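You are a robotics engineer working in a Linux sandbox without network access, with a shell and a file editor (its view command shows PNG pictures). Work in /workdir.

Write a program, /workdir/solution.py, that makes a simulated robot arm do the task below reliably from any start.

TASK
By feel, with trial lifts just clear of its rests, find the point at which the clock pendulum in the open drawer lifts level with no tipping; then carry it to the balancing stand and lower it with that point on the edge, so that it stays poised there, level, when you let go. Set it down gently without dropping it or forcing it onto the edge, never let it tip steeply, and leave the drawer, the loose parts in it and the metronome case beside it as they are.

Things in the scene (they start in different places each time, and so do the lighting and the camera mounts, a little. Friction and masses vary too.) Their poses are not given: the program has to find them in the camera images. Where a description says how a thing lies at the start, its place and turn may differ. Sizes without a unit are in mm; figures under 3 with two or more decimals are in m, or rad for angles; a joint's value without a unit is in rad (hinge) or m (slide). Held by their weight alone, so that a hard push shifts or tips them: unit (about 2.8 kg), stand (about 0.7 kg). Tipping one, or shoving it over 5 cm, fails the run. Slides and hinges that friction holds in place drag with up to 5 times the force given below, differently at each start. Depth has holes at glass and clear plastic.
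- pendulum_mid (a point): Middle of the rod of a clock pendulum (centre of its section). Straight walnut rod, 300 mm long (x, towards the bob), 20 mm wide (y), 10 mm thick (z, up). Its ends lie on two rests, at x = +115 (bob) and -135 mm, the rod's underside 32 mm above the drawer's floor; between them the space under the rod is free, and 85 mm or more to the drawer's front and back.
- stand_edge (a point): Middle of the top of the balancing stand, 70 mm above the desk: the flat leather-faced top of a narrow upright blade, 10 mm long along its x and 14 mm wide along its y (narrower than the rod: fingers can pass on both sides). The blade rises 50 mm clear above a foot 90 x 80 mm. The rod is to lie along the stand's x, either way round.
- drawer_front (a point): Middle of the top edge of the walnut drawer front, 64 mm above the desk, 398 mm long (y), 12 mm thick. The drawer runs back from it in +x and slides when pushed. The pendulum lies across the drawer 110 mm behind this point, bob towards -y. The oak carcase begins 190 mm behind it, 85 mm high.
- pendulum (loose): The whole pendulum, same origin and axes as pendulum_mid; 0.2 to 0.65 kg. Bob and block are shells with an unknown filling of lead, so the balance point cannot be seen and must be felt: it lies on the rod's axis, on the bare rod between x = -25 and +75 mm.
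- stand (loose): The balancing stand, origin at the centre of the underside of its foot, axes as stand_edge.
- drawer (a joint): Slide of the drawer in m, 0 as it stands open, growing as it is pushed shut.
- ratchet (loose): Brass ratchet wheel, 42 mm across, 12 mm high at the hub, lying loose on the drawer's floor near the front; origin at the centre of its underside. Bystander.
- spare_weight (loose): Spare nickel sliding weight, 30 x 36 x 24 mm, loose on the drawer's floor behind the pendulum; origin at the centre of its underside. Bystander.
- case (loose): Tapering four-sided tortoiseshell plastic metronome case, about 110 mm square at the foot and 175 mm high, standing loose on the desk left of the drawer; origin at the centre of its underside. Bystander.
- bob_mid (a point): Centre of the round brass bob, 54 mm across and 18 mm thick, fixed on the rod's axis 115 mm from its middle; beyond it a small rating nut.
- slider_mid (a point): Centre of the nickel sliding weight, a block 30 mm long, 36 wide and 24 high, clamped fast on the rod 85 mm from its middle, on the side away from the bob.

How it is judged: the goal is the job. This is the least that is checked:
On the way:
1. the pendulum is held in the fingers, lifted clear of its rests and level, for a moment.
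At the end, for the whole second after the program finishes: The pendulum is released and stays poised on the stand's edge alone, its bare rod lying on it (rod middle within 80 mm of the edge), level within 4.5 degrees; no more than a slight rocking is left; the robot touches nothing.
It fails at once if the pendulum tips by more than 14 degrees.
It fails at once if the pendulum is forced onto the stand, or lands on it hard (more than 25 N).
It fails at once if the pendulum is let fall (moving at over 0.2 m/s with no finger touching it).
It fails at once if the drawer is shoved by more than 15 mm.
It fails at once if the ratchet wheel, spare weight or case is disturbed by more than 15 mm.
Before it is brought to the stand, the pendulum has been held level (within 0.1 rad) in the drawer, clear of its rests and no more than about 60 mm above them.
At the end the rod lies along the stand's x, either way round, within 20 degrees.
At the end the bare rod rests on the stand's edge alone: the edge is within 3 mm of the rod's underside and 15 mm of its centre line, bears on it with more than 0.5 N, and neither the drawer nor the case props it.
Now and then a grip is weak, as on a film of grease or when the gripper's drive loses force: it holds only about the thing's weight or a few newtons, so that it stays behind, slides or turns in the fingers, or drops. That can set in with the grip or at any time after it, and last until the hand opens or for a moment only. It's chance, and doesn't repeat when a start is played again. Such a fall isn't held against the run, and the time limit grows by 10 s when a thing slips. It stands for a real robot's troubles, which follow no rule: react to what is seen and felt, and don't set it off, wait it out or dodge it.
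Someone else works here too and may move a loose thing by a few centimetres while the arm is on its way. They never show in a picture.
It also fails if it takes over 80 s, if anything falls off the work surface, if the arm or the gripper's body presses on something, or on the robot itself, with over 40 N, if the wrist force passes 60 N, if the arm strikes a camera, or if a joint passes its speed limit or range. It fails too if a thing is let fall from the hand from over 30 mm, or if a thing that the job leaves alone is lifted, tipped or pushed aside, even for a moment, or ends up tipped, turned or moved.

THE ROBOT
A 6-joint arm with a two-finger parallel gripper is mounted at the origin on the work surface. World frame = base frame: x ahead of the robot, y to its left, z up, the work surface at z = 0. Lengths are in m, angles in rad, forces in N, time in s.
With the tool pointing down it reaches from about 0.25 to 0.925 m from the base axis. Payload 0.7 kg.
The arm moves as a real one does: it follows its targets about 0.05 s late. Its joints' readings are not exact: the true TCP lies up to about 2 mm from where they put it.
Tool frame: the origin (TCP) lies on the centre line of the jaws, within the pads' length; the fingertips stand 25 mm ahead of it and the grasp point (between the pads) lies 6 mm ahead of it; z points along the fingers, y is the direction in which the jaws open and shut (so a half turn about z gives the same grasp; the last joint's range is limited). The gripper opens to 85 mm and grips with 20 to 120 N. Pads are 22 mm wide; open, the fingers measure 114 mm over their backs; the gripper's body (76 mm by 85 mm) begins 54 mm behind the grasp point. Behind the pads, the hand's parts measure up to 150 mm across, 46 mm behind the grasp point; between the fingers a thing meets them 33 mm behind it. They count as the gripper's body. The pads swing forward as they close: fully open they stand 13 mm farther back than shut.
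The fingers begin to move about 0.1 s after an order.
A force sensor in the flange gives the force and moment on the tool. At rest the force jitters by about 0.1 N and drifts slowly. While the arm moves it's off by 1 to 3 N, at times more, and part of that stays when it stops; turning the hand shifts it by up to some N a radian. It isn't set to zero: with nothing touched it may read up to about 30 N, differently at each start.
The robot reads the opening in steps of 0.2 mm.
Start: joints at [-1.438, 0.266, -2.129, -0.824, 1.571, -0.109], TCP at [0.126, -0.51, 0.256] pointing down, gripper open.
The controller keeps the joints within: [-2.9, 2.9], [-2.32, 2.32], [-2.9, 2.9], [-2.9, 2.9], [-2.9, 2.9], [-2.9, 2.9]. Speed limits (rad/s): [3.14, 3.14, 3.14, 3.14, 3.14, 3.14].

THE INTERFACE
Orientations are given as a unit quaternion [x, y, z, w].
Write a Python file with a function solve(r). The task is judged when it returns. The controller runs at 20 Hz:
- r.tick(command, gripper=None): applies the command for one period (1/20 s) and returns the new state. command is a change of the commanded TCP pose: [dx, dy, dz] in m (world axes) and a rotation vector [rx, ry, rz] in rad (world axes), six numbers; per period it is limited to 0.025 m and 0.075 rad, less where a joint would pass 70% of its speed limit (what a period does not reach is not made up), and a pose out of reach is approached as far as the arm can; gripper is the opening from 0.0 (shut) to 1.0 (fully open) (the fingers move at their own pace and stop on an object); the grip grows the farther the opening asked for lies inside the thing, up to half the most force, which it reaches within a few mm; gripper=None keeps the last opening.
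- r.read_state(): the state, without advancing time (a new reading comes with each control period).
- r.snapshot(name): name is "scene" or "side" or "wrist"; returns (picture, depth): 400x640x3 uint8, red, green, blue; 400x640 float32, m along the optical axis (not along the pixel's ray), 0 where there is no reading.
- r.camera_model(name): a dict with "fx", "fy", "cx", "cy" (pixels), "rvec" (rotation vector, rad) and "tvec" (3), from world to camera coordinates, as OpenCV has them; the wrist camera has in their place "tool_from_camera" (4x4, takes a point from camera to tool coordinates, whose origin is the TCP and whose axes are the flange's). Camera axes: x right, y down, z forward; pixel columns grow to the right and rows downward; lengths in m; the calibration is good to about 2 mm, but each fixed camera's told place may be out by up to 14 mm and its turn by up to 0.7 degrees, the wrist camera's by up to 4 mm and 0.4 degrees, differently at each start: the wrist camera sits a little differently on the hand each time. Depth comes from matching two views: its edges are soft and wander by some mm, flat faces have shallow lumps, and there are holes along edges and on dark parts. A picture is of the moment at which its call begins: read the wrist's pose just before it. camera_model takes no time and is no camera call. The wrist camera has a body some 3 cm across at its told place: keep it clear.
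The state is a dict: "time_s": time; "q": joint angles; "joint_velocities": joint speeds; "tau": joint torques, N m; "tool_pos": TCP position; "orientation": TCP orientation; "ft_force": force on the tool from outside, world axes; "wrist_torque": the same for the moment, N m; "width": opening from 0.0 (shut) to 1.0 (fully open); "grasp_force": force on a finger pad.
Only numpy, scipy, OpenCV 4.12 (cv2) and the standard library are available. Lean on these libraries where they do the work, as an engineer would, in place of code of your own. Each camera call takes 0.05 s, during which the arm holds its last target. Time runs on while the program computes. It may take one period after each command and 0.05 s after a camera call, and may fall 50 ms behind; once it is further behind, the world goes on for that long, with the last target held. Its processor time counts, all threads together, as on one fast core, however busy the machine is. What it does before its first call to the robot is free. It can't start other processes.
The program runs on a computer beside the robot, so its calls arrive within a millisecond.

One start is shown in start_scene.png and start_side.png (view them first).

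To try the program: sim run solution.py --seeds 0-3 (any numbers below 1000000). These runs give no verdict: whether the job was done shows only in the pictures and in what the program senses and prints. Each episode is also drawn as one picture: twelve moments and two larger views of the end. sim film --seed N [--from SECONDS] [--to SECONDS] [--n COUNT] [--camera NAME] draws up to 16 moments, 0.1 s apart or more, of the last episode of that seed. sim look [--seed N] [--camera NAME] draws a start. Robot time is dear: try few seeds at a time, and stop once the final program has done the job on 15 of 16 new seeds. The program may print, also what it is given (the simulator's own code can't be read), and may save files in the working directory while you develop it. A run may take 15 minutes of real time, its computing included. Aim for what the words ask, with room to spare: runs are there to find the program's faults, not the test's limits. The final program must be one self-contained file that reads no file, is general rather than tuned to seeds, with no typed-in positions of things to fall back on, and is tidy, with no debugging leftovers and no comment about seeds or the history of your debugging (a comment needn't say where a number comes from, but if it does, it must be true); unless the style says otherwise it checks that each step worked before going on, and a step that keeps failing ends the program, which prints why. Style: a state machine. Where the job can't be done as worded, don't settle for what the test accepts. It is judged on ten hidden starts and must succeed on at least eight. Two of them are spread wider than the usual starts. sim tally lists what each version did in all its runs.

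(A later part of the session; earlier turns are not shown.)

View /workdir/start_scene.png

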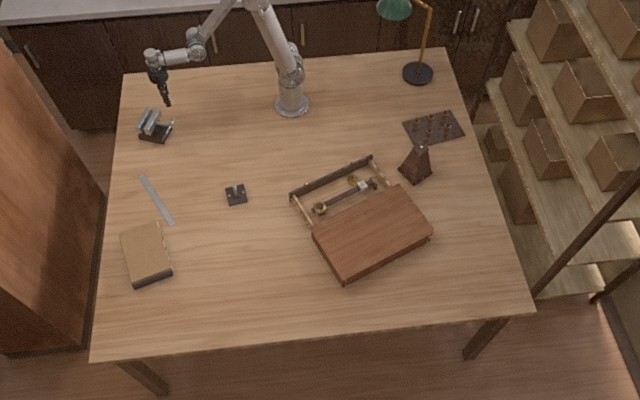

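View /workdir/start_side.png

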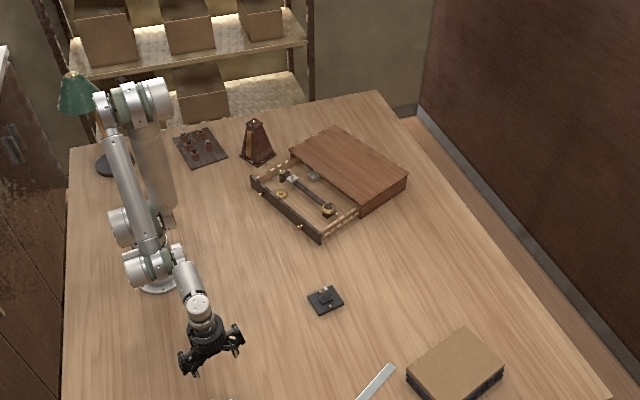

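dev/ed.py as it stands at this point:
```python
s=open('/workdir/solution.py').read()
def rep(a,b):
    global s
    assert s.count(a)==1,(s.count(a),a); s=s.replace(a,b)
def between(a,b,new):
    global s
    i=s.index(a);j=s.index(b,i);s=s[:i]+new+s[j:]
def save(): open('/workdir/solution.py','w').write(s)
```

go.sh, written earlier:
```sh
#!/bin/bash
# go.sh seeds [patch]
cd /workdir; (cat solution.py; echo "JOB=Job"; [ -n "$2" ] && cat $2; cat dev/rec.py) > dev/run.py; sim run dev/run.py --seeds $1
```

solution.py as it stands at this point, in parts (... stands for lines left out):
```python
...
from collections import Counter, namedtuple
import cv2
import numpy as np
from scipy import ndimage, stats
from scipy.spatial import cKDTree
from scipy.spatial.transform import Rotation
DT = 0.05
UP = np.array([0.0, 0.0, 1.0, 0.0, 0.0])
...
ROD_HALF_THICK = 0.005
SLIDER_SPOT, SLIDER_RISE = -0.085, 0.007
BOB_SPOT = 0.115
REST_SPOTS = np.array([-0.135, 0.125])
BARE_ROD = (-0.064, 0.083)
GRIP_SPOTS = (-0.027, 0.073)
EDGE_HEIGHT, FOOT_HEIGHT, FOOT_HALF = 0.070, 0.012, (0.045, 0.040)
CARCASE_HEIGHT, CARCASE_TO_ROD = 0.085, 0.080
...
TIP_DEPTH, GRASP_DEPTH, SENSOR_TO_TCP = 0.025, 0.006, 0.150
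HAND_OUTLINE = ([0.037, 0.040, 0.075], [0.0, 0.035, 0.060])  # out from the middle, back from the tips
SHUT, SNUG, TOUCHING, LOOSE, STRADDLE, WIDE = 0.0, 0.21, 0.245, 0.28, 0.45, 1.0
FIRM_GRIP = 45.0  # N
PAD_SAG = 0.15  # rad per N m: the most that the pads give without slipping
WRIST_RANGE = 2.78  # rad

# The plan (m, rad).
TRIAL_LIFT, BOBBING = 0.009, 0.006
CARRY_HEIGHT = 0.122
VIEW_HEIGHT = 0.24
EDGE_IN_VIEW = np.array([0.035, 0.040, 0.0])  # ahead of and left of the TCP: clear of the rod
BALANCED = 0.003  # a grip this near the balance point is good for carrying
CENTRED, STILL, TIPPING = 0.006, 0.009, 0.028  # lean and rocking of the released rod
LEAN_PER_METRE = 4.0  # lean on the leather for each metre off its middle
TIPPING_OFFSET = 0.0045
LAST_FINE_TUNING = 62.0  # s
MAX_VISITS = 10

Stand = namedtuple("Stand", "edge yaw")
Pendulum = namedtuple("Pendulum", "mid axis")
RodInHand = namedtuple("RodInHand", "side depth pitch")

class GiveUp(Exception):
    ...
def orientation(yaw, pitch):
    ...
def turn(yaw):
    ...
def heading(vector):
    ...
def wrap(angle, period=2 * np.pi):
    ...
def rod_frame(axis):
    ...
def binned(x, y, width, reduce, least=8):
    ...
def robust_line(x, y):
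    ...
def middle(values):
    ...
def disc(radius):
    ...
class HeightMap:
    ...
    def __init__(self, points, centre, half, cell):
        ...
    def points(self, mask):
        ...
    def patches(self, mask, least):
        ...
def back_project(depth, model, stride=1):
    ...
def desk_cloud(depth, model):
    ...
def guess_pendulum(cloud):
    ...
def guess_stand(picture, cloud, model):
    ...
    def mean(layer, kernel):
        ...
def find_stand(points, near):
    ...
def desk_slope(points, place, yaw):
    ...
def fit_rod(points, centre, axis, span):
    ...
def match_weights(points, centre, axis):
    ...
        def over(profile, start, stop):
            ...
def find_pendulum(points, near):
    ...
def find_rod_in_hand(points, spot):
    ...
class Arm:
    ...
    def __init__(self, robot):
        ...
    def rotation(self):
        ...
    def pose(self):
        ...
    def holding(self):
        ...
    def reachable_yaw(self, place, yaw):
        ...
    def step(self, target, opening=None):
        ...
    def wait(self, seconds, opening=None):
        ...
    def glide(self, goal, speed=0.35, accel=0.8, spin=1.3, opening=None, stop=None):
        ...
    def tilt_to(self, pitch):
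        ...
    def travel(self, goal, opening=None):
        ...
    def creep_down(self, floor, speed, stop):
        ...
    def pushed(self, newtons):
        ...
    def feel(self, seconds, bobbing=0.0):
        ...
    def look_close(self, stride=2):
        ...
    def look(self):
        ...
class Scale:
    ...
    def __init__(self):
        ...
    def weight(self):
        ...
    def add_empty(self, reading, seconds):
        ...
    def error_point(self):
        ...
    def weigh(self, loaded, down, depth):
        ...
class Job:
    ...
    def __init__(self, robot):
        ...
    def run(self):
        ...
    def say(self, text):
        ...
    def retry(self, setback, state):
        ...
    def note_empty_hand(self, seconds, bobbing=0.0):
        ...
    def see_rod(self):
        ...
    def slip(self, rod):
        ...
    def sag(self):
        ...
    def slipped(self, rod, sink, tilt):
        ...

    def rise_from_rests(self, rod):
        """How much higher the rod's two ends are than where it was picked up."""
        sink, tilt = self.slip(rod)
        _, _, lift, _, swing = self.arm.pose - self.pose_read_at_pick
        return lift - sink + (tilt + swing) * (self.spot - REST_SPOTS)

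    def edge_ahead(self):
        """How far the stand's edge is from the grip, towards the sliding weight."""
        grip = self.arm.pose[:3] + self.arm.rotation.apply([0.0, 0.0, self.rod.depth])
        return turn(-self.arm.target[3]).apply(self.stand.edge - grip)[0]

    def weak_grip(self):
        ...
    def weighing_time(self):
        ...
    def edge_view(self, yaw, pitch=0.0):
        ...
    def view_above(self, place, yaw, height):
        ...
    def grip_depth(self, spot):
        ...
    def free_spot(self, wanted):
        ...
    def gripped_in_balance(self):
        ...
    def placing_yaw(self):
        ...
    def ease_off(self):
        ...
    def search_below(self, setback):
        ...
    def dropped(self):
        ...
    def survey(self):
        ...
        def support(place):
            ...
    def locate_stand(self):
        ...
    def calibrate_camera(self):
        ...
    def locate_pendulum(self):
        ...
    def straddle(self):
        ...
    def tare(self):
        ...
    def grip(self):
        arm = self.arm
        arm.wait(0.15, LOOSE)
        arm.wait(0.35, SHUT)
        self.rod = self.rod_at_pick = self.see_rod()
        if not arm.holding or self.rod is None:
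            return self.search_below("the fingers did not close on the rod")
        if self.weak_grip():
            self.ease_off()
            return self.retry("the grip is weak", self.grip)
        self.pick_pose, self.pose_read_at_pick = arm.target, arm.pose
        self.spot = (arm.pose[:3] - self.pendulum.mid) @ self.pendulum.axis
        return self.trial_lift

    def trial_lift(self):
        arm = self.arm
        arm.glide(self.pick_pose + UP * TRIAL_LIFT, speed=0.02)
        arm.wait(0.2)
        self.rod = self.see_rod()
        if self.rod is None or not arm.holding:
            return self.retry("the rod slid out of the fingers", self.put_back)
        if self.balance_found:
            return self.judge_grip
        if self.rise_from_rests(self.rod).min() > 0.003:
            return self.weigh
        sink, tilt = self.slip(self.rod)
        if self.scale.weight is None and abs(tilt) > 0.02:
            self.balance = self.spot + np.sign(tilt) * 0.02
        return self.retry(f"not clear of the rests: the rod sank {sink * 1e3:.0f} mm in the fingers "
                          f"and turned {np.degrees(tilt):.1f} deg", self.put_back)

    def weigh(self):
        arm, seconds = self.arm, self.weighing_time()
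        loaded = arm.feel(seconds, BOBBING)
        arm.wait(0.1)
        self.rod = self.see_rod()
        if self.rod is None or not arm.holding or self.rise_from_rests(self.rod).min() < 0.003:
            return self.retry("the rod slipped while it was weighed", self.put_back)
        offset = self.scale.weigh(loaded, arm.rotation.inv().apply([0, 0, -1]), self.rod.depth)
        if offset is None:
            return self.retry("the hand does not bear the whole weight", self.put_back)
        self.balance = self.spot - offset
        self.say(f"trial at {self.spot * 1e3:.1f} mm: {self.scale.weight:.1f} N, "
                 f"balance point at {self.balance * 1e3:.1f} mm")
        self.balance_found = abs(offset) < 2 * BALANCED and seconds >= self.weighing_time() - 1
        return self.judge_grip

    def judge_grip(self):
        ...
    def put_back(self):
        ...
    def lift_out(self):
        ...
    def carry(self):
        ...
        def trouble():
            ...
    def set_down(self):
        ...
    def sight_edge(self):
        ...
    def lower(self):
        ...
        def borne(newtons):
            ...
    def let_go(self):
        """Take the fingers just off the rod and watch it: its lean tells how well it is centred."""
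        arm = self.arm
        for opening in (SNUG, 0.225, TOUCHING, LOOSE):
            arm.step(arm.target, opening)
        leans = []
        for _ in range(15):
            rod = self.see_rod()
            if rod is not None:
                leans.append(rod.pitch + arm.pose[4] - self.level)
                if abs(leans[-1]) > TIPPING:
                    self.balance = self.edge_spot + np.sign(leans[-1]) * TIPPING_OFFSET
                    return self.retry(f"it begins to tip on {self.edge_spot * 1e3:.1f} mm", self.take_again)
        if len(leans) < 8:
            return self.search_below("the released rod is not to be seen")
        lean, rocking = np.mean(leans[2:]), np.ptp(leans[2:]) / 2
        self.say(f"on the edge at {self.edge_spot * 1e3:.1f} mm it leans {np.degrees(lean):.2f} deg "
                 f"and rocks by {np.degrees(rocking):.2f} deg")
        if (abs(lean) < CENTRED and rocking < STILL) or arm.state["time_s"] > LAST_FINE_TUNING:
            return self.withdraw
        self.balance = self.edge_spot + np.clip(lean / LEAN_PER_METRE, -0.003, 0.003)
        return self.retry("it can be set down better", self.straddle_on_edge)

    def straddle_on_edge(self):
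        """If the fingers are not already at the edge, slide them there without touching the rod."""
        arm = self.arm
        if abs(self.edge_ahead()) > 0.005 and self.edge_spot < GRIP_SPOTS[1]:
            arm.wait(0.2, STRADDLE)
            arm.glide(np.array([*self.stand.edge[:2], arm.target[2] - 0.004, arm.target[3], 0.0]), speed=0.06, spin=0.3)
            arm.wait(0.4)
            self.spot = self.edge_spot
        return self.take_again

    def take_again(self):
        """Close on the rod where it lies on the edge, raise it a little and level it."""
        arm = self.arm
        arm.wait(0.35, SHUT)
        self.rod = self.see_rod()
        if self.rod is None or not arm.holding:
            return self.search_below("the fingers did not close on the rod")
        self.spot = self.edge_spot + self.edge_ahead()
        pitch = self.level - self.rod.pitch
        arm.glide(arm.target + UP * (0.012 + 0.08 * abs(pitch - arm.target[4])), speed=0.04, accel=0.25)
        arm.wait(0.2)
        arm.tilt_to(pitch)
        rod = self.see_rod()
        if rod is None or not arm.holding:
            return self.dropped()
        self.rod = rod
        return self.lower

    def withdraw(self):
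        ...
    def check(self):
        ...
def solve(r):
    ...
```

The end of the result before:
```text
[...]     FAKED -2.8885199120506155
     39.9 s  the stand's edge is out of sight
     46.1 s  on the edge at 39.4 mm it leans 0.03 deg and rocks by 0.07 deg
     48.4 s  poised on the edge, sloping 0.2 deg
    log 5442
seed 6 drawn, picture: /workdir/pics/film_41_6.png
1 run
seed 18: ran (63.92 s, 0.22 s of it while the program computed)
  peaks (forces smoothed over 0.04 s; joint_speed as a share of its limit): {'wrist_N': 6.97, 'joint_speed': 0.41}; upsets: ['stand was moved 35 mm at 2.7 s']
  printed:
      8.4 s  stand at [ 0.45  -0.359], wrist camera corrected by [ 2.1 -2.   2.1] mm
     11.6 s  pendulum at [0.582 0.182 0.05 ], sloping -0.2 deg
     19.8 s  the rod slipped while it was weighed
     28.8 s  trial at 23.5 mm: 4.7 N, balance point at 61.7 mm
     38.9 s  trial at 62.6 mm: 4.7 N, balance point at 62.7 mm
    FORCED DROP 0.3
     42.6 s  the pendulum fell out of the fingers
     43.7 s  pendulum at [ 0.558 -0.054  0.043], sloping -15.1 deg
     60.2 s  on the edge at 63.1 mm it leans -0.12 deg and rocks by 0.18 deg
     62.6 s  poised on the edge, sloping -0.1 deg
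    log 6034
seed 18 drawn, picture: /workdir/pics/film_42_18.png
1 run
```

```bash
cd /workdir/dev; cat > ed5.py <<'E'
from ed import *
rep("0.006, 0.009, 0.028 ","0.006, 0.009, 0.017 ")
rep('''LEAN_PER_METRE = 4.0  # lean on the leather for each metre off its middle
TIPPING_OFFSET = 0.0045
''','''LEAN_PER_METRE = 4.0  # lean on the leather for each metre off its middle
TIPPING_OFFSET = ([0.0, 0.03, 0.2], [0.0, 0.003, 0.0075])  # lean when caught, distance off the middle
''')
rep('''    def edge_ahead(self):''','''    def lean(self, rod):
        """The rod's slope at the stand; positive when the bob is down."""
        return rod.pitch + self.arm.pose[4] - self.level

    def edge_ahead(self):''')
between('''        for opening in (SNUG, 0.225''','''        if len(leans) < 8''','''        limit = max(TIPPING, abs(self.lean(self.rod)) + 0.008)
        for opening in (SNUG, 0.225, TOUCHING, LOOSE):
            arm.step(arm.target, opening)
        leans = []
        for _ in range(15):
            rod = self.see_rod()
            if rod is not None:
                leans.append(self.lean(rod))
                if abs(leans[-1]) > limit:
                    return self.catch
''')
rep('''    def straddle_on_edge(self):
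        """If the fingers are not already at the edge, slide them there without touching the rod."""
''','''    def catch(self):
        """Stop the rod from tipping; the farther it got, the farther off the balance point lay."""
        self.arm.wait(0.35, SHUT)
        rod = self.see_rod()
        if rod is not None:
            lean = self.lean(rod)
            self.balance = self.edge_spot + np.sign(lean) * np.interp(abs(lean), *TIPPING_OFFSET)
            self.say(f"caught at {np.degrees(lean):.1f} deg on {self.edge_spot * 1e3:.1f} mm")
        return self.retry("it began to tip", self.raise_again)

    def take_again(self):
        """Close on the poised rod, first sliding the fingers to the edge if they are not there."""
''')
between('''        return self.take_again

    def take_again(self):
        """Close on the rod where''','''        self.rod = self.see_rod()
        if self.rod is None or not arm.holding:
            return self.search_below("the fingers did not close on the rod")
        self.spot = self.edge_spot''','''        arm.wait(0.35, SHUT)
        return self.raise_again

    def raise_again(self):
        """Raise the rod a little off the edge and level it."""
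        arm = self.arm
''')
rep("self.straddle_on_edge)","self.take_again)")
rep("self.spot = self.edge_spot + self.edge_ahead()","self.spot = self.edge_spot + self.edge_ahead() - ROD_HALF_THICK * self.lean(self.rod)")
rep("            arm.glide(np.array([*self.stand.edge[:2], arm.target[2] - 0.004, arm.target[3], 0.0]), speed=0.06, spin=0.3)\n",
"            over_edge = np.array([*self.stand.edge[:2], arm.target[2] - 0.004, arm.target[3], 0.0])\n            arm.glide(over_edge, speed=0.06, spin=0.18)\n")
save()
E
python3 ed5.py; sed -i '/def take_again/,$d' p_off.py
for p in "17 .006" "19 -.0045" "20 .003"; do set -- $p; (cat p_off.py; echo OFF=$2) > p.py; ./go.sh $1-$1 dev/p.py; done; sed -n '/^class Job/,$p' ../solution.py
```

```text
seed 17: ran (53.72 s, 0.32 s of it while the program computed)
  peaks (forces smoothed over 0.04 s; joint_speed as a share of its limit): {'wrist_N': 7.14, 'joint_speed': 0.42}
  printed:
      9.1 s  stand at [ 0.553 -0.304], wrist camera corrected by [-2.8 -0.8  2.3] mm
     11.3 s  pendulum at [0.657 0.053 0.051], sloping -0.2 deg
     19.5 s  trial at 23.7 mm: 5.4 N, balance point at 35.2 mm
     29.2 s  trial at 36.0 mm: 5.6 N, balance point at 36.0 mm
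    INJECTED 0.006
     38.3 s  caught at -9.5 deg on 42.3 mm
     38.3 s  it began to tip
     45.6 s  on the edge at 35.9 mm it leans -0.41 deg and rocks by 0.38 deg
     45.6 s  it can be set down better
     50.0 s  on the edge at 34.1 mm it leans 0.04 deg and rocks by 0.06 deg
     52.3 s  poised on the edge, sloping -0.2 deg
    log 13974
seed 17 drawn, picture: /workdir/pics/film_43_17.png
1 run
seed 19: ran (54.18 s, 0.28 s of it while the program computed)
  peaks (forces smoothed over 0.04 s; joint_speed as a share of its limit): {'wrist_N': 6.93, 'joint_speed': 0.42}
  printed:
      9.0 s  stand at [ 0.548 -0.345], wrist camera corrected by [0.2 0.7 0.6] mm
     12.3 s  pendulum at [0.539 0.263 0.051], sloping -0.5 deg
     20.5 s  trial at 23.8 mm: 5.0 N, balance point at 39.6 mm
     28.0 s  not clear of the rests: the rod sank 9 mm in the fingers and turned 0.0 deg
     35.7 s  trial at 40.2 mm: 4.9 N, balance point at 39.3 mm
    INJECTED -0.0045
     45.6 s  caught at 3.1 deg on 35.2 mm
     45.6 s  it began to tip
     50.5 s  on the edge at 39.2 mm it leans -0.13 deg and rocks by 0.20 deg
     52.8 s  poised on the edge, sloping -0.4 deg
    log 4553
seed 19 drawn, picture: /workdir/pics/film_44_19.png
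1 run
seed 20: ran (46.89 s, 0.34 s of it while the program computed)
  peaks (forces smoothed over 0.04 s; joint_speed as a share of its limit): {'wrist_N': 5.75, 'joint_speed': 0.42}; upsets: ['stand was moved 26 mm at 2.3 s']
  printed:
      9.4 s  stand at [ 0.564 -0.232], wrist camera corrected by [-0.1 -1.4  1.1] mm
     11.4 s  pendulum at [0.581 0.073 0.051], sloping 0.1 deg
     19.5 s  trial at 23.8 mm: 4.9 N, balance point at 34.5 mm
     29.1 s  trial at 35.2 mm: 4.8 N, balance point at 34.1 mm
    INJECTED 0.003
     37.9 s  caught at -4.3 deg on 37.5 mm
     37.9 s  it began to tip
     43.2 s  on the edge at 33.4 mm it leans -0.10 deg and rocks by 0.17 deg
     45.5 s  poised on the edge, sloping 0.0 deg
    log 11922
seed 20 drawn, picture: /workdir/pics/film_45_20.png
1 run
class Job:
    """The state machine. Each state is a method that returns the next one, or None when done."""

    def __init__(self, robot):
        self.arm, self.scale = Arm(robot), Scale()
        self.stand_guesses, self.pendulum_guesses = [], []
        self.stand = self.pendulum = None
        self.obstacles = self.surroundings = None  # points around the stand, around the pendulum
        self.spot = np.mean(GRIP_SPOTS)  # where the rod is, or is to be, gripped
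        self.balance = self.spot  # the best knowledge of the balance point
        self.balance_found = False
        self.pick_pose = self.pose_read_at_pick = self.rod_at_pick = self.rod = None
        self.level = 0.0  # the slope that a level rod seems to have at the stand
        self.edge_spot = None  # the spot that was set on the edge
        self.setback = "none"

    def run(self):
        state, visits = self.survey, Counter()
        try:
            while state:
                visits[state] += 1
                if visits[state] > MAX_VISITS:
                    raise GiveUp(f"{state.__name__} keeps failing (last setback: {self.setback})")
                state = state()
        except GiveUp as reason:
            self.say(f"giving up: {reason}")

    def say(self, text):
        print(f"{self.arm.state['time_s']:5.1f} s  {text}")

    def retry(self, setback, state):
        self.setback = setback
        self.say(setback)
        return state

    # ---- helpers

    def note_empty_hand(self, seconds, bobbing=0.0):
        self.scale.add_empty(self.arm.feel(seconds, bobbing), seconds)

    def see_rod(self):
        return find_rod_in_hand(self.arm.look_close(), self.spot)

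    def slip(self, rod):
        """How far the rod has sunk in the fingers since it was gripped, and how far it has turned."""
        return rod.depth - self.rod_at_pick.depth, rod.pitch - self.rod_at_pick.pitch

    def sag(self):
        return PAD_SAG * self.scale.weight * abs(self.spot - self.balance)

    def slipped(self, rod, sink, tilt):
        return rod is None or (np.abs(self.slip(rod)) > (sink, tilt + self.sag())).any()

    def rise_from_rests(self, rod):
        """How much higher the rod's two ends are than where it was picked up."""
        sink, tilt = self.slip(rod)
        _, _, lift, _, swing = self.arm.pose - self.pose_read_at_pick
        return lift - sink + (tilt + swing) * (self.spot - REST_SPOTS)

    def lean(self, rod):
        """The rod's slope at the stand; positive when the bob is down."""
        return rod.pitch + self.arm.pose[4] - self.level

    def edge_ahead(self):
        """How far the stand's edge is from the grip, towards the sliding weight."""
        grip = self.arm.pose[:3] + self.arm.rotation.apply([0.0, 0.0, self.rod.depth])
        return turn(-self.arm.target[3]).apply(self.stand.edge - grip)[0]

    def weak_grip(self):
        return self.arm.state["grasp_force"] < FIRM_GRIP

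    def weighing_time(self):
        """A light pendulum gives a small moment, so its readings are averaged for longer."""
        return int(np.clip(np.ceil(9.0 / self.scale.weight), 2, 4)) if self.scale.weight else 2

    def edge_view(self, yaw, pitch=0.0):
        """The pose that has the stand's edge at EDGE_IN_VIEW."""
        place = self.stand.edge - turn(yaw).apply(EDGE_IN_VIEW)
        return np.array([place[0], place[1], CARRY_HEIGHT, yaw, pitch])

    def view_above(self, place, yaw, height):
        """The pose from which a thing along the tool's x axis lies in the middle of the picture."""
        tcp = place[:2] + turn(yaw).apply([0.015, -0.012, 0.0])[:2]
        return np.array([*tcp, height, yaw, 0.0])

    def grip_depth(self, spot):
        """How far ahead of the TCP the rod must lie for the fingertips to clear what is beside it."""
        u, v, w = self.surroundings.T
        v = np.abs(v)
        beside = (np.abs(u - spot) < np.where(v < HAND_OUTLINE[0][0], 0.015, 0.025)) & (v > 0.014)
        reach = np.sort(w[beside] - np.interp(v[beside], *HAND_OUTLINE))
        return max(GRASP_DEPTH, TIP_DEPTH + 0.0015 + reach[-10]) if len(reach) >= 10 else GRASP_DEPTH

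    def free_spot(self, wanted):
        """The spot nearest the wanted one where the fingers can get round the rod."""
        wanted = np.clip(wanted, *GRIP_SPOTS)
        for spot in sorted([wanted, *np.arange(-0.05, GRIP_SPOTS[1], 0.004)], key=lambda s: abs(s - wanted)):
            if self.grip_depth(spot) < TIP_DEPTH - 0.003:
                return spot
        raise GiveUp("there is no room for the fingers beside the rod")

    def gripped_in_balance(self):
        return abs(self.free_spot(self.balance) - self.spot) < BALANCED

    def placing_yaw(self):
        """Tool yaw along the stand's x: the nearest way round, turned a little only to keep clear."""
        spots = np.arange(-0.165, 0.166, 0.005)
        half_widths = np.select([np.abs(spots - BOB_SPOT) < 0.025, np.abs(spots - SLIDER_SPOT) < 0.02,
                                 np.abs(spots - self.spot) < 0.015], [0.027, 0.018, 0.035], 0.010)
        tree = cKDTree(self.obstacles)
        options = []
        for way in (0.0, np.pi):
            for skew in np.radians([0, 3, -3, 6, -6, 9, -9, 12, -12]):
                yaw = self.arm.reachable_yaw(self.stand.edge, self.stand.yaw + way + skew)
                if yaw is not None:
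                    line = self.stand.edge[:2] + np.outer(self.balance - spots, [np.cos(yaw), np.sin(yaw)])
                    room = np.min(tree.query(line, distance_upper_bound=0.1)[0] - half_widths)
                    cost = 0.02 * abs(skew) + 0.001 * abs(yaw - self.arm.target[3]) - min(room, 0.012)
                    options.append((cost, yaw))
        return min(options)[1]

    def ease_off(self):
        for opening in np.linspace(SNUG, TOUCHING, 9):
            self.arm.step(self.arm.target, opening)
        self.arm.wait(0.3, STRADDLE)

    def search_below(self, setback):
        """Take the open hand off a pendulum that lies anyhow, and go looking for it."""
        arm = self.arm
        pose = arm.pose
        arm.wait(0.25, STRADDLE)
        arm.glide(arm.target + UP * 0.05)
        mid = pose[:2] + self.spot * np.array([np.cos(pose[3]), np.sin(pose[3])])
        self.pendulum_guesses = [(mid, pose[3])]
        return self.retry(setback, self.locate_pendulum)

    def dropped(self):
        return self.search_below("the pendulum fell out of the fingers")

    # ---- states: finding things

    def survey(self):
        self.pendulum_guesses, stands = [], []
        for name in ("side", "scene"):
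            picture, depth = self.arm.robot.snapshot(name)
            model = self.arm.robot.camera_model(name)
            cloud = desk_cloud(depth, model)
            self.pendulum_guesses += guess_pendulum(cloud)
            stands += guess_stand(picture, cloud, model)
        if not (self.pendulum_guesses and stands):
            return self.retry("the fixed cameras do not show the drawer and the stand", self.survey)

        def support(place):
            return sum(score for score, other in stands if np.linalg.norm(other - place) < 0.06)

        self.stand_guesses = sorted((place for _, place in stands), key=support, reverse=True)[:4]
        self.note_empty_hand(0.3)
        return self.locate_stand

    def locate_stand(self):
        if not self.stand_guesses:
            raise GiveUp("the stand is at none of the likely places")
        place = self.stand_guesses.pop(0)
        self.arm.travel(self.view_above(place, heading(place) - 0.95, VIEW_HEIGHT + 0.02))
        points = self.arm.look()
        self.stand = find_stand(points, place)
        if self.stand is None:
            return self.retry("no stand in the wrist picture", self.locate_stand)
        tall = (points[:, 2] > 0.057) & (np.linalg.norm((points - self.stand.edge)[:, :2], axis=1) > 0.025)
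        self.obstacles = points[tall, :2][::5]
        return self.calibrate_camera

    def calibrate_camera(self):
        """See the edge from three sides: a misplaced camera makes it circle round its true place."""
        arm = self.arm
        way = np.sign(arm.wrist_zero + heading(self.stand.edge) - arm.target[3])
        rows, sightings = [], []
        for yaw in arm.target[3] + way * np.array([0.0, 0.5, 1.0]) * np.pi:
            arm.travel(self.edge_view(yaw))
            self.note_empty_hand(0.15)
            stand = find_stand(arm.look(), self.stand.edge)
            if stand is None:
                self.stand_guesses.insert(0, self.stand.edge[:2])
                return self.retry("lost sight of the stand", self.locate_stand)
            self.stand = stand
            rows.append(np.hstack([np.eye(2), -arm.rotation.as_matrix()[:2, :2]]))
            sightings.append(stand.edge[:2])
        rows, sightings = np.vstack(rows), np.concatenate(sightings)
        fit = np.linalg.lstsq(rows, sightings, rcond=None)[0]
        if np.abs(rows @ fit - sightings).max() > 0.0015:
            return self.retry("the sightings of the stand disagree", self.calibrate_camera)
        arm.camera_shift += [*fit[2:], self.stand.edge[2] - EDGE_HEIGHT]
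        self.stand = Stand(np.array([*fit[:2], EDGE_HEIGHT]), self.stand.yaw)
        self.say(f"stand at {fit[:2].round(3)}, wrist camera corrected by {(arm.camera_shift * 1e3).round(1)} mm")
        return self.locate_pendulum

    def locate_pendulum(self):
        arm = self.arm
        for place, yaw in self.pendulum_guesses:
            for height, swing in ((VIEW_HEIGHT, 0.0), (VIEW_HEIGHT + 0.08, 0.0), (VIEW_HEIGHT, -np.pi / 2)):
                view_yaw = arm.reachable_yaw(place, yaw + swing)
                if view_yaw is None:
                    continue
                arm.travel(self.view_above(place, view_yaw, height), WIDE)
                points = arm.look()
                self.pendulum = find_pendulum(points, place)
                if self.pendulum:
                    mid, axis = self.pendulum
                    local = (points - mid) @ rod_frame(axis)
                    self.surroundings = local[(np.abs(local[:, 0]) < 0.1) & (np.abs(local[:, 1]) < 0.075)]
                    self.pendulum_guesses = [(mid[:2], heading(-axis))]
                    self.say(f"pendulum at {mid.round(3)}, sloping {np.degrees(np.arcsin(axis[2])):.1f} deg")
                    return self.straddle
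        raise GiveUp("the pendulum is not to be seen")

    # ---- states: trial lifts

    def straddle(self):
        """Bring the open fingers down round the rod at the supposed balance point."""
        arm, (mid, axis) = self.arm, self.pendulum
        self.spot = self.free_spot(self.balance)
        depth = self.grip_depth(self.spot)
        place = mid + self.spot * axis + depth * rod_frame(axis)[:, 2]
        yaw = arm.reachable_yaw(place, heading(-axis))
        if yaw is None:
            raise GiveUp("the wrist cannot turn to the rod")
        goal = np.array([*place, yaw, -np.arcsin(axis[2])])
        hover = goal + UP * 0.03
        arm.glide(hover, opening=STRADDLE)
        arm.wait(0.1)
        if not arm.glide(goal, speed=0.06, stop=arm.pushed(7.0)):
            arm.glide(hover)
            return self.retry("the fingers met something on the way down", self.locate_pendulum)
        arm.wait(0.15)
        rod = self.see_rod()
        if rod is None or abs(rod.depth - depth) > 0.01 or abs(rod.pitch) > 0.06:
            arm.glide(hover)
            return self.retry("the rod is not between the fingers", self.locate_pendulum)
        side = rod.side - (self.rod_at_pick.side if self.rod_at_pick else 0.0)
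        goal[:2] = (arm.pose[:3] + arm.rotation.apply([0.0, side, 0.0]))[:2]
        arm.glide(goal, speed=0.01)
        return self.tare

    def tare(self):
        if self.balance_found:
            self.note_empty_hand(0.2)
        else:
            self.note_empty_hand(self.weighing_time(), BOBBING)
        self.arm.wait(0.15)
        return self.grip

    def grip(self):
        arm = self.arm
        arm.wait(0.15, LOOSE)
        arm.wait(0.35, SHUT)
        self.rod = self.rod_at_pick = self.see_rod()
        if not arm.holding or self.rod is None:
            return self.search_below("the fingers did not close on the rod")
        if self.weak_grip():
            self.ease_off()
            return self.retry("the grip is weak", self.grip)
        self.pick_pose, self.pose_read_at_pick = arm.target, arm.pose
        self.spot = (arm.pose[:3] - self.pendulum.mid) @ self.pendulum.axis
        return self.trial_lift

    def trial_lift(self):
        arm = self.arm
        arm.glide(self.pick_pose + UP * TRIAL_LIFT, speed=0.02)
        arm.wait(0.2)
        self.rod = self.see_rod()
        if self.rod is None or not arm.holding:
            return self.retry("the rod slid out of the fingers", self.put_back)
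        if self.balance_found:
            return self.judge_grip
        if self.rise_from_rests(self.rod).min() > 0.003:
            return self.weigh
        sink, tilt = self.slip(self.rod)
        if self.scale.weight is None and abs(tilt) > 0.02:
            self.balance = self.spot + np.sign(tilt) * 0.02
        return self.retry(f"not clear of the rests: the rod sank {sink * 1e3:.0f} mm in the fingers "
                          f"and turned {np.degrees(tilt):.1f} deg", self.put_back)

    def weigh(self):
        arm, seconds = self.arm, self.weighing_time()
        loaded = arm.feel(seconds, BOBBING)
        arm.wait(0.1)
        self.rod = self.see_rod()
        if self.rod is None or not arm.holding or self.rise_from_rests(self.rod).min() < 0.003:
            return self.retry("the rod slipped while it was weighed", self.put_back)
        offset = self.scale.weigh(loaded, arm.rotation.inv().apply([0, 0, -1]), self.rod.depth)
        if offset is None:
            return self.retry("the hand does not bear the whole weight", self.put_back)
        self.balance = self.spot - offset
        self.say(f"trial at {self.spot * 1e3:.1f} mm: {self.scale.weight:.1f} N, "
                 f"balance point at {self.balance * 1e3:.1f} mm")
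        self.balance_found = abs(offset) < 2 * BALANCED and seconds >= self.weighing_time() - 1
        return self.judge_grip

    def judge_grip(self):
        if not (self.balance_found and self.gripped_in_balance()):
            return self.put_back
        if self.weak_grip() or self.slipped(self.rod, sink=0.002, tilt=0.015):
            return self.retry("the rod has slipped in the fingers, or the grip is weak", self.put_back)
        return self.lift_out

    def put_back(self):
        """Lower the pendulum, at the slope it had, until it bears on what it lay on."""
        arm = self.arm
        sink, tilt = self.slip(self.rod) if self.rod else (0.0, 0.0)
        goal = self.pick_pose + [0.0, 0.0, sink, 0.0, -tilt]
        above = goal.copy()
        above[2] = min(arm.target[2], goal[2] + TRIAL_LIFT)
        if np.abs(above - arm.target).max() > 0.005:
            arm.glide(above, speed=0.08, accel=0.3, spin=0.1, stop=arm.pushed(14.0))
        empty = arm.rotation.apply(self.scale.empty[-1][0][0])[2]
        arm.creep_down(goal[2] - 0.002, 0.012, lambda: arm.state["ft_force"][2] > empty + 2.0)
        arm.wait(0.1)
        self.ease_off()
        rod = self.see_rod()
        undisturbed = rod is not None and np.abs(self.rise_from_rests(rod)).max() < 0.003
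        if undisturbed and self.gripped_in_balance():
            arm.glide(self.pick_pose, speed=0.02)
            arm.wait(0.2)
            return self.tare
        arm.glide(arm.target + UP * 0.03)
        return self.straddle if undisturbed else self.locate_pendulum

    # ---- states: to the stand

    def lift_out(self):
        arm = self.arm
        goal = self.pick_pose.copy()
        goal[2] = max(CARRY_HEIGHT + self.rod.depth - GRASP_DEPTH, goal[2] + 0.04)
        firm = arm.glide(goal, speed=0.1, accel=0.25, stop=self.weak_grip)
        arm.wait(0.1)
        self.rod = self.see_rod()
        if not arm.holding:
            return self.dropped()
        if not firm or self.slipped(self.rod, sink=0.004, tilt=0.03):
            return self.retry("the grip gave way in the lift", self.put_back)
        if abs(self.rod.pitch + goal[4]) > 0.03:
            arm.glide(goal + UP * 0.2 * abs(self.rod.pitch + goal[4]), speed=0.1, accel=0.25)
            arm.tilt_to(-self.rod.pitch)
        return self.carry

    def carry(self):
        arm = self.arm
        goal = self.edge_view(self.placing_yaw(), -self.rod.pitch)
        goal[2] += max(0.0, self.rod.depth - GRASP_DEPTH)
        readings = [arm.state["ft_force"]] * 4

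        def trouble():
            readings.append(arm.state["ft_force"])
            return not arm.holding or np.linalg.norm(readings[-1] - readings[-5]) > 9.0

        arrived = arm.glide(goal, speed=0.3, accel=0.5, spin=1.0, stop=trouble)
        arm.wait(0.25)
        if not arm.holding:
            return self.dropped()
        rod = self.see_rod()
        if rod is None or abs(rod.pitch) > 0.4:
            return self.retry("the rod hangs askew in the fingers", self.set_down)
        turned = abs(rod.pitch - self.rod.pitch)
        self.rod = rod
        if not arrived or turned > 0.03:
            arm.glide(arm.target + UP * 0.025, speed=0.1, accel=0.25)
            arm.tilt_to(-rod.pitch)
            return self.retry("the rod turned in the fingers or caught on something", self.carry)
        return self.sight_edge

    def set_down(self):
        """Lay a badly held pendulum on whatever is below it."""
        self.arm.creep_down(TIP_DEPTH + 0.004, 0.03, self.arm.pushed(self.scale.weight + 3.0))
        self.ease_off()
        return self.search_below("the pendulum was laid down for a fresh grip")

    def sight_edge(self):
        """Find the edge again, from where the camera was calibrated: the stand may have been moved."""
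        arm = self.arm
        points = arm.look()
        stand = find_stand(points, self.stand.edge)
        if stand is None:
            aside = turn(arm.target[3]).apply([0.0, -0.05, 0.06])
            arm.glide(arm.target + [*aside, 0.0, 0.0], speed=0.1, accel=0.25)
            arm.wait(0.25)
            self.stand = find_stand(arm.look(), self.stand.edge) or self.stand
            return self.retry("the stand's edge is out of sight", self.carry)
        moved = np.linalg.norm((stand.edge - self.stand.edge)[:2])
        turned = abs(wrap(stand.yaw - self.stand.yaw, np.pi))
        if moved > 0.006 or turned > 0.08:
            self.stand = stand
            return self.retry(f"the stand has moved by {moved * 1e3:.0f} mm", self.carry)
        self.stand = Stand(stand.edge, self.stand.yaw)
        self.level = desk_slope(points, stand.edge, arm.target[3])
        return self.lower

    def lower(self):
        """Set the rod down level, its balance point over the middle of the edge."""
        arm = self.arm
        yaw, pitch = arm.target[3], self.level - self.rod.pitch
        balance = turn(yaw).apply([self.spot - self.balance, 0.0, 0.0])
        balance += orientation(yaw, pitch).apply([0.0, 0.0, self.rod.depth])
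        goal = np.array([*(self.stand.edge + [0.0, 0.0, ROD_HALF_THICK] - balance), yaw, pitch])
        above = np.array([*goal[:2], arm.target[2], yaw, pitch])
        hanging = arm.state["ft_force"][2]

        def borne(newtons):
            return lambda: not arm.holding or arm.state["ft_force"][2] > hanging + newtons

        touched = not arm.glide(above, speed=0.1, accel=0.3, spin=0.3, stop=borne(5.0))
        for gap, speed, newtons in ((0.020, 0.06, 5.0), (0.004, 0.025, 2.5)):
            if not touched and arm.target[2] > goal[2] + gap:
                touched = not arm.glide(goal + UP * gap, speed=speed, accel=0.25, stop=borne(newtons))
                arm.wait(0.15)
                hanging = arm.state["ft_force"][2]
        touched = touched or arm.creep_down(goal[2] - 0.005, 0.005, borne(min(2.2, 0.7 * self.scale.weight)))
        arm.wait(0.1)
        if not arm.holding:
            return self.dropped()
        rod = self.see_rod()
        if rod is not None:
            self.rod = rod
            gap = arm.pose[2] - rod.depth * np.cos(pitch) - ROD_HALF_THICK - self.stand.edge[2]
            resting = (touched and abs(gap) < 0.002) or (rod.depth < GRASP_DEPTH and abs(gap) < 0.001)
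            if resting and abs(rod.pitch + pitch) < 0.02 + self.sag():
                self.edge_spot = self.spot - self.edge_ahead()
                return self.let_go
        arm.glide(arm.target + UP * (CARRY_HEIGHT + 0.015 - arm.target[2]), speed=0.06, accel=0.25)
        return self.retry("the rod did not come to rest on the edge", self.carry)

    def let_go(self):
        """Take the fingers just off the rod and watch it: its lean tells how well it is centred."""
        arm = self.arm
        limit = max(TIPPING, abs(self.lean(self.rod)) + 0.008)
        for opening in (SNUG, 0.225, TOUCHING, LOOSE):
            arm.step(arm.target, opening)
        leans = []
        for _ in range(15):
            rod = self.see_rod()
            if rod is not None:
                leans.append(self.lean(rod))
                if abs(leans[-1]) > limit:
                    return self.catch
        if len(leans) < 8:
            return self.search_below("the released rod is not to be seen")
        lean, rocking = np.mean(leans[2:]), np.ptp(leans[2:]) / 2
        self.say(f"on the edge at {self.edge_spot * 1e3:.1f} mm it leans {np.degrees(lean):.2f} deg "
                 f"and rocks by {np.degrees(rocking):.2f} deg")
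        if (abs(lean) < CENTRED and rocking < STILL) or arm.state["time_s"] > LAST_FINE_TUNING:
            return self.withdraw
        self.balance = self.edge_spot + np.clip(lean / LEAN_PER_METRE, -0.003, 0.003)
        return self.retry("it can be set down better", self.take_again)

    def catch(self):
        """Stop the rod from tipping; the farther it got, the farther off the balance point lay."""
        self.arm.wait(0.35, SHUT)
        rod = self.see_rod()
        if rod is not None:
            lean = self.lean(rod)
            self.balance = self.edge_spot + np.sign(lean) * np.interp(abs(lean), *TIPPING_OFFSET)
            self.say(f"caught at {np.degrees(lean):.1f} deg on {self.edge_spot * 1e3:.1f} mm")
        return self.retry("it began to tip", self.raise_again)

    def take_again(self):
        """Close on the poised rod, first sliding the fingers to the edge if they are not there."""
        arm = self.arm
        if abs(self.edge_ahead()) > 0.005 and self.edge_spot < GRIP_SPOTS[1]:
            arm.wait(0.2, STRADDLE)
            over_edge = np.array([*self.stand.edge[:2], arm.target[2] - 0.004, arm.target[3], 0.0])
            arm.glide(over_edge, speed=0.06, spin=0.18)
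            arm.wait(0.4)
            self.spot = self.edge_spot
        arm.wait(0.35, SHUT)
        return self.raise_again

    def raise_again(self):
        """Raise the rod a little off the edge and level it."""
        arm = self.arm
        self.rod = self.see_rod()
        if self.rod is None or not arm.holding:
            return self.search_below("the fingers did not close on the rod")
        self.spot = self.edge_spot + self.edge_ahead() - ROD_HALF_THICK * self.lean(self.rod)
        pitch = self.level - self.rod.pitch
        arm.glide(arm.target + UP * (0.012 + 0.08 * abs(pitch - arm.target[4])), speed=0.04, accel=0.25)
        arm.wait(0.2)
        arm.tilt_to(pitch)
        rod = self.see_rod()
        if rod is None or not arm.holding:
            return self.dropped()
        self.rod = rod
        return self.lower

    def withdraw(self):
        arm = self.arm
        arm.wait(0.3, STRADDLE)
        arm.glide(arm.target + UP * 0.04, speed=0.08)
        return self.check

    def check(self):
        arm = self.arm
        yaw = arm.target[3]
        mid = self.stand.edge + turn(yaw).apply([self.balance, 0.0, 0.0])
        arm.travel(self.view_above(mid, yaw, VIEW_HEIGHT), WIDE)
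        pendulum = find_pendulum(arm.look(), mid)
        if pendulum is None:
            return self.retry("the pendulum is not to be seen on the stand", self.check)
        slope = np.degrees(np.arcsin(pendulum.axis[2]))
        height = pendulum.mid[2] + self.balance * pendulum.axis[2] - ROD_HALF_THICK
        if abs(slope) > 3.0 or abs(height - self.stand.edge[2]) > 0.005:
            self.pendulum_guesses = [(pendulum.mid[:2], heading(-pendulum.axis))]
            return self.retry("the pendulum did not stay poised", self.locate_pendulum)
        self.say(f"poised on the edge, sloping {slope:.1f} deg")
        return None


def solve(r):
    Job(r).run()
```

```bash
cd /workdir/dev; cat > ed6.py <<'E'
from ed import *
rep("[0.0, 0.003, 0.0075])","[0.0, 0.0033, 0.0085])")
rep("        self.balance_found = abs(offset) < 2 * BALANCED and seconds >= self.weighing_time() - 1\n",
"        near = abs(offset) < 2 * BALANCED or self.gripped_in_balance()\n        self.balance_found = near and seconds >= self.weighing_time() - 1\n")
rep("*np.arange(-0.05, GRIP_SPOTS[1], 0.004)]","*np.arange(*GRIP_SPOTS, 0.004)]")
rep("(0.004, 0.025, 2.5))","(0.004, 0.02, 2.5))")
rep('''                touched = not arm.glide(goal + UP * gap, speed=speed, accel=0.25, stop=borne(newtons))
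                arm.wait(0.15)
                hanging = arm.state["ft_force"][2]
''','''                touched = not arm.glide(goal + UP * gap, speed=speed, accel=0.25, stop=borne(newtons))
                if not touched:
                    arm.wait(0.15)
                    hanging = arm.state["ft_force"][2]
''')
rep('''        arm.wait(0.1)
        if not arm.holding:
            return self.dropped()
        rod = self.see_rod()
        if rod is not None:
''','''        arm.step(arm.target + UP * max(0.0, arm.pose[2] - arm.target[2] - 0.0012))  # press no harder
        arm.wait(0.05)
        if not arm.holding:
            return self.dropped()
        rod = self.see_rod()
        if rod is not None:
''')
rep('''            resting = (touched and abs(gap) < 0.002) or (rod.depth < GRASP_DEPTH and abs(gap) < 0.001)
            if resting and abs(''','''            if touched and abs(gap) < 0.002 and abs(''')
rep('''    def sag(self):
''','''    def sag(self):
        """The turn in the pads to be expected of a grip beside the balance point."""
''')
save()
E
python3 ed6.py; cd ..; awk 'length>120{print FILENAME":"FNR}' solution.py; python3 -c "
from scipy.spatial import cKDTree;import numpy as np
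print(cKDTree(np.zeros((0,2))).query(np.zeros((2,2)),distance_upper_bound=.1)[0])"; sim run solution.py --seeds 100-107
```

```text
[inf inf]
seed 100: ran (42.08 s, 0.28 s of it while the program computed)
  peaks (forces smoothed over 0.04 s; joint_speed as a share of its limit): {'wrist_N': 7.21, 'joint_speed': 0.42}
  printed:
      8.7 s  stand at [ 0.481 -0.326], wrist camera corrected by [ 1.9 -0.7  0.7] mm
     11.3 s  pendulum at [0.621 0.088 0.052], sloping -0.3 deg
     19.4 s  trial at 23.8 mm: 5.4 N, balance point at 33.7 mm
     29.1 s  trial at 34.4 mm: 5.4 N, balance point at 33.4 mm
     38.4 s  on the edge at 33.6 mm it leans -0.13 deg and rocks by 0.20 deg
     40.7 s  poised on the edge, sloping 0.0 deg
seed 101: ran (51.32 s, 0.27 s of it while the program computed)
  peaks (forces smoothed over 0.04 s; joint_speed as a share of its limit): {'wrist_N': 6.5, 'joint_speed': 0.42}
  printed:
      9.2 s  stand at [ 0.593 -0.339], wrist camera corrected by [ 1.3 -1.   1.1] mm
     11.8 s  pendulum at [0.646 0.1   0.051], sloping -0.0 deg
     20.0 s  the rod slipped while it was weighed
     27.7 s  trial at 23.6 mm: 5.6 N, balance point at 29.3 mm
     43.3 s  caught at 0.8 deg on 29.7 mm
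     43.3 s  it began to tip
     47.7 s  on the edge at 31.7 mm it leans 0.03 deg and rocks by 0.10 deg
     50.0 s  poised on the edge, sloping -0.1 deg
seed 102: ran (42.9 s, 0.25 s of it while the program computed)
  peaks (forces smoothed over 0.04 s; joint_speed as a share of its limit): {'wrist_N': 6.22, 'joint_speed': 0.42}; upsets: ['stand was moved 26 mm at 2.0 s']
  printed:
      8.6 s  stand at [ 0.448 -0.372], wrist camera corrected by [-1.4 -0.7 -2.9] mm
     11.6 s  pendulum at [0.612 0.155 0.052], sloping -0.1 deg
     19.7 s  trial at 23.8 mm: 4.8 N, balance point at 37.3 mm
     29.4 s  trial at 38.3 mm: 4.9 N, balance point at 36.7 mm
     39.2 s  on the edge at 36.9 mm it leans 0.03 deg and rocks by 0.05 deg
     41.5 s  poised on the edge, sloping -0.2 deg
seed 103: ran (45.06 s, 0.26 s of it while the program computed)
  peaks (forces smoothed over 0.04 s; joint_speed as a share of its limit): {'wrist_N': 5.53, 'joint_speed': 0.42}; upsets: ['stand was moved 18 mm at 2.1 s']
  printed:
      8.9 s  stand at [ 0.548 -0.417], wrist camera corrected by [ 1.4 -3.2 -0. ] mm
     11.7 s  pendulum at [0.575 0.046 0.052], sloping -0.1 deg
     19.9 s  trial at 23.7 mm: 3.3 N, balance point at 17.5 mm
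     31.4 s  trial at 17.6 mm: 3.4 N, balance point at 17.7 mm
     41.4 s  on the edge at 18.2 mm it leans -0.09 deg and rocks by 0.18 deg
     43.7 s  poised on the edge, sloping -0.0 deg
seed 104: ran (42.81 s, 0.26 s of it while the program computed)
  peaks (forces smoothed over 0.04 s; joint_speed as a share of its limit): {'wrist_N': 6.0, 'joint_speed': 0.42}
  printed:
      8.9 s  stand at [ 0.516 -0.295], wrist camera corrected by [1.3 0.  1.6] mm
     11.6 s  pendulum at [0.588 0.173 0.052], sloping -0.3 deg
     19.8 s  trial at 23.7 mm: 5.5 N, balance point at 47.6 mm
     29.7 s  trial at 48.2 mm: 5.4 N, balance point at 47.8 mm
     39.1 s  on the edge at 48.3 mm it leans -0.17 deg and rocks by 0.26 deg
     41.5 s  poised on the edge, sloping -0.3 deg
seed 105: ran (44.78 s, 0.23 s of it while the program computed)
  peaks (forces smoothed over 0.04 s; joint_speed as a share of its limit): {'wrist_N': 6.35, 'joint_speed': 0.41}; upsets: ['stand was moved 29 mm at 3.6 s']
  printed:
      9.3 s  stand at [ 0.625 -0.252], wrist camera corrected by [-0.8 -4.4  0.4] mm
     12.0 s  pendulum at [0.601 0.217 0.051], sloping -0.3 deg
     20.1 s  trial at 23.8 mm: 3.7 N, balance point at 32.8 mm
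     31.7 s  trial at 33.4 mm: 3.5 N, balance point at 32.9 mm
     41.1 s  on the edge at 33.3 mm it leans 0.16 deg and rocks by 0.06 deg
     43.4 s  poised on the edge, sloping -0.5 deg
seed 106: ran (46.81 s, 0.26 s of it while the program computed)
  peaks (forces smoothed over 0.04 s; joint_speed as a share of its limit): {'wrist_N': 6.97, 'joint_speed': 0.42}
  printed:
      9.2 s  stand at [ 0.582 -0.362], wrist camera corrected by [-0.7 -1.8  2.2] mm
     12.6 s  pendulum at [0.53  0.28  0.052], sloping -0.3 deg
     20.8 s  trial at 23.7 mm: 4.1 N, balance point at 47.8 mm
     32.7 s  trial at 48.3 mm: 4.1 N, balance point at 47.2 mm
     43.1 s  on the edge at 47.6 mm it leans -0.07 deg and rocks by 0.18 deg
     45.5 s  poised on the edge, sloping -0.2 deg
seed 107: ran (48.27 s, 0.32 s of it while the program computed)
  peaks (forces smoothed over 0.04 s; joint_speed as a share of its limit): {'wrist_N': 7.12, 'joint_speed': 0.42}
  printed:
      8.8 s  stand at [ 0.512 -0.361], wrist camera corrected by [-0.3 -1.7 -1.3] mm
     11.8 s  pendulum at [0.583 0.166 0.051], sloping -0.4 deg
     20.0 s  trial at 23.8 mm: 5.4 N, balance point at 28.7 mm
     25.6 s  the rod has slipped in the fingers, or the grip is weak
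     39.4 s  caught at -2.9 deg on 29.2 mm
     39.4 s  it began to tip
     44.6 s  on the edge at 25.9 mm it leans 0.04 deg and rocks by 0.12 deg
     46.9 s  poised on the edge, sloping -0.4 deg
seed 100 drawn, picture: /workdir/pics/film_53_100.png
seed 101 drawn, picture: /workdir/pics/film_53_101.png
seed 102 drawn, picture: /workdir/pics/film_53_102.png
seed 103 drawn, picture: /workdir/pics/film_53_103.png
seed 104 drawn, picture: /workdir/pics/film_53_104.png
seed 105 drawn, picture: /workdir/pics/film_53_105.png
seed 106 drawn, picture: /workdir/pics/film_53_106.png
seed 107 drawn, picture: /workdir/pics/film_53_107.png
8 run
```

```bash
cd /workdir/dev; cat > ed7.py <<'E'
from ed import *
rep("LAST_FINE_TUNING = 62.0  # s","LAST_REWEIGHING, LAST_FINE_TUNING = 42.0, 62.0  # s")
rep('''        self.ease_off()
        rod = self.see_rod()
        undisturbed''','''        self.ease_off()
        if arm.state["time_s"] < LAST_REWEIGHING:
            self.balance_found = False  # it may have shifted: while there is time, weigh the next grip too
        rod = self.see_rod()
        undisturbed''')
save()
E
python3 ed7.py; ./go.sh 101-101; ./go.sh 107-107
```

```text
seed 101: ran (55.63 s, 0.28 s of it while the program computed)
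  peaks (forces smoothed over 0.04 s; joint_speed as a share of its limit): {'wrist_N': 7.53, 'joint_speed': 0.42}
  printed:
      9.1 s  stand at [ 0.593 -0.339], wrist camera corrected by [ 1.3 -0.9  1.3] mm
     11.7 s  pendulum at [0.646 0.1   0.051], sloping -0.0 deg
     19.9 s  trial at 23.6 mm: 5.6 N, balance point at 29.1 mm
     29.5 s  trial at 29.8 mm: 5.6 N, balance point at 30.6 mm
     29.5 s  the rod has slipped in the fingers, or the grip is weak
     37.2 s  trial at 29.9 mm: 5.6 N, balance point at 30.5 mm
     47.3 s  on the edge at 30.9 mm it leans 0.43 deg and rocks by 0.31 deg
     47.3 s  it can be set down better
     51.9 s  on the edge at 33.1 mm it leans -0.10 deg and rocks by 0.16 deg
     54.2 s  poised on the edge, sloping -0.0 deg
    log 11502
seed 101 drawn, picture: /workdir/pics/film_54_101.png
1 run
seed 107: ran (48.16 s, 0.26 s of it while the program computed)
  peaks (forces smoothed over 0.04 s; joint_speed as a share of its limit): {'wrist_N': 6.06, 'joint_speed': 0.42}
  printed:
      8.7 s  stand at [ 0.513 -0.36 ], wrist camera corrected by [-0.3 -1.8 -1.3] mm
     11.7 s  pendulum at [0.583 0.166 0.051], sloping -0.4 deg
     19.9 s  trial at 23.9 mm: 5.5 N, balance point at 28.8 mm
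     29.4 s  trial at 29.5 mm: 5.4 N, balance point at 28.3 mm
     39.5 s  caught at -2.3 deg on 28.8 mm
     39.5 s  it began to tip
     44.4 s  on the edge at 25.7 mm it leans -0.01 deg and rocks by 0.19 deg
     46.7 s  poised on the edge, sloping -0.4 deg
    log 1010
seed 107 drawn, picture: /workdir/pics/film_55_107.png
1 run
```

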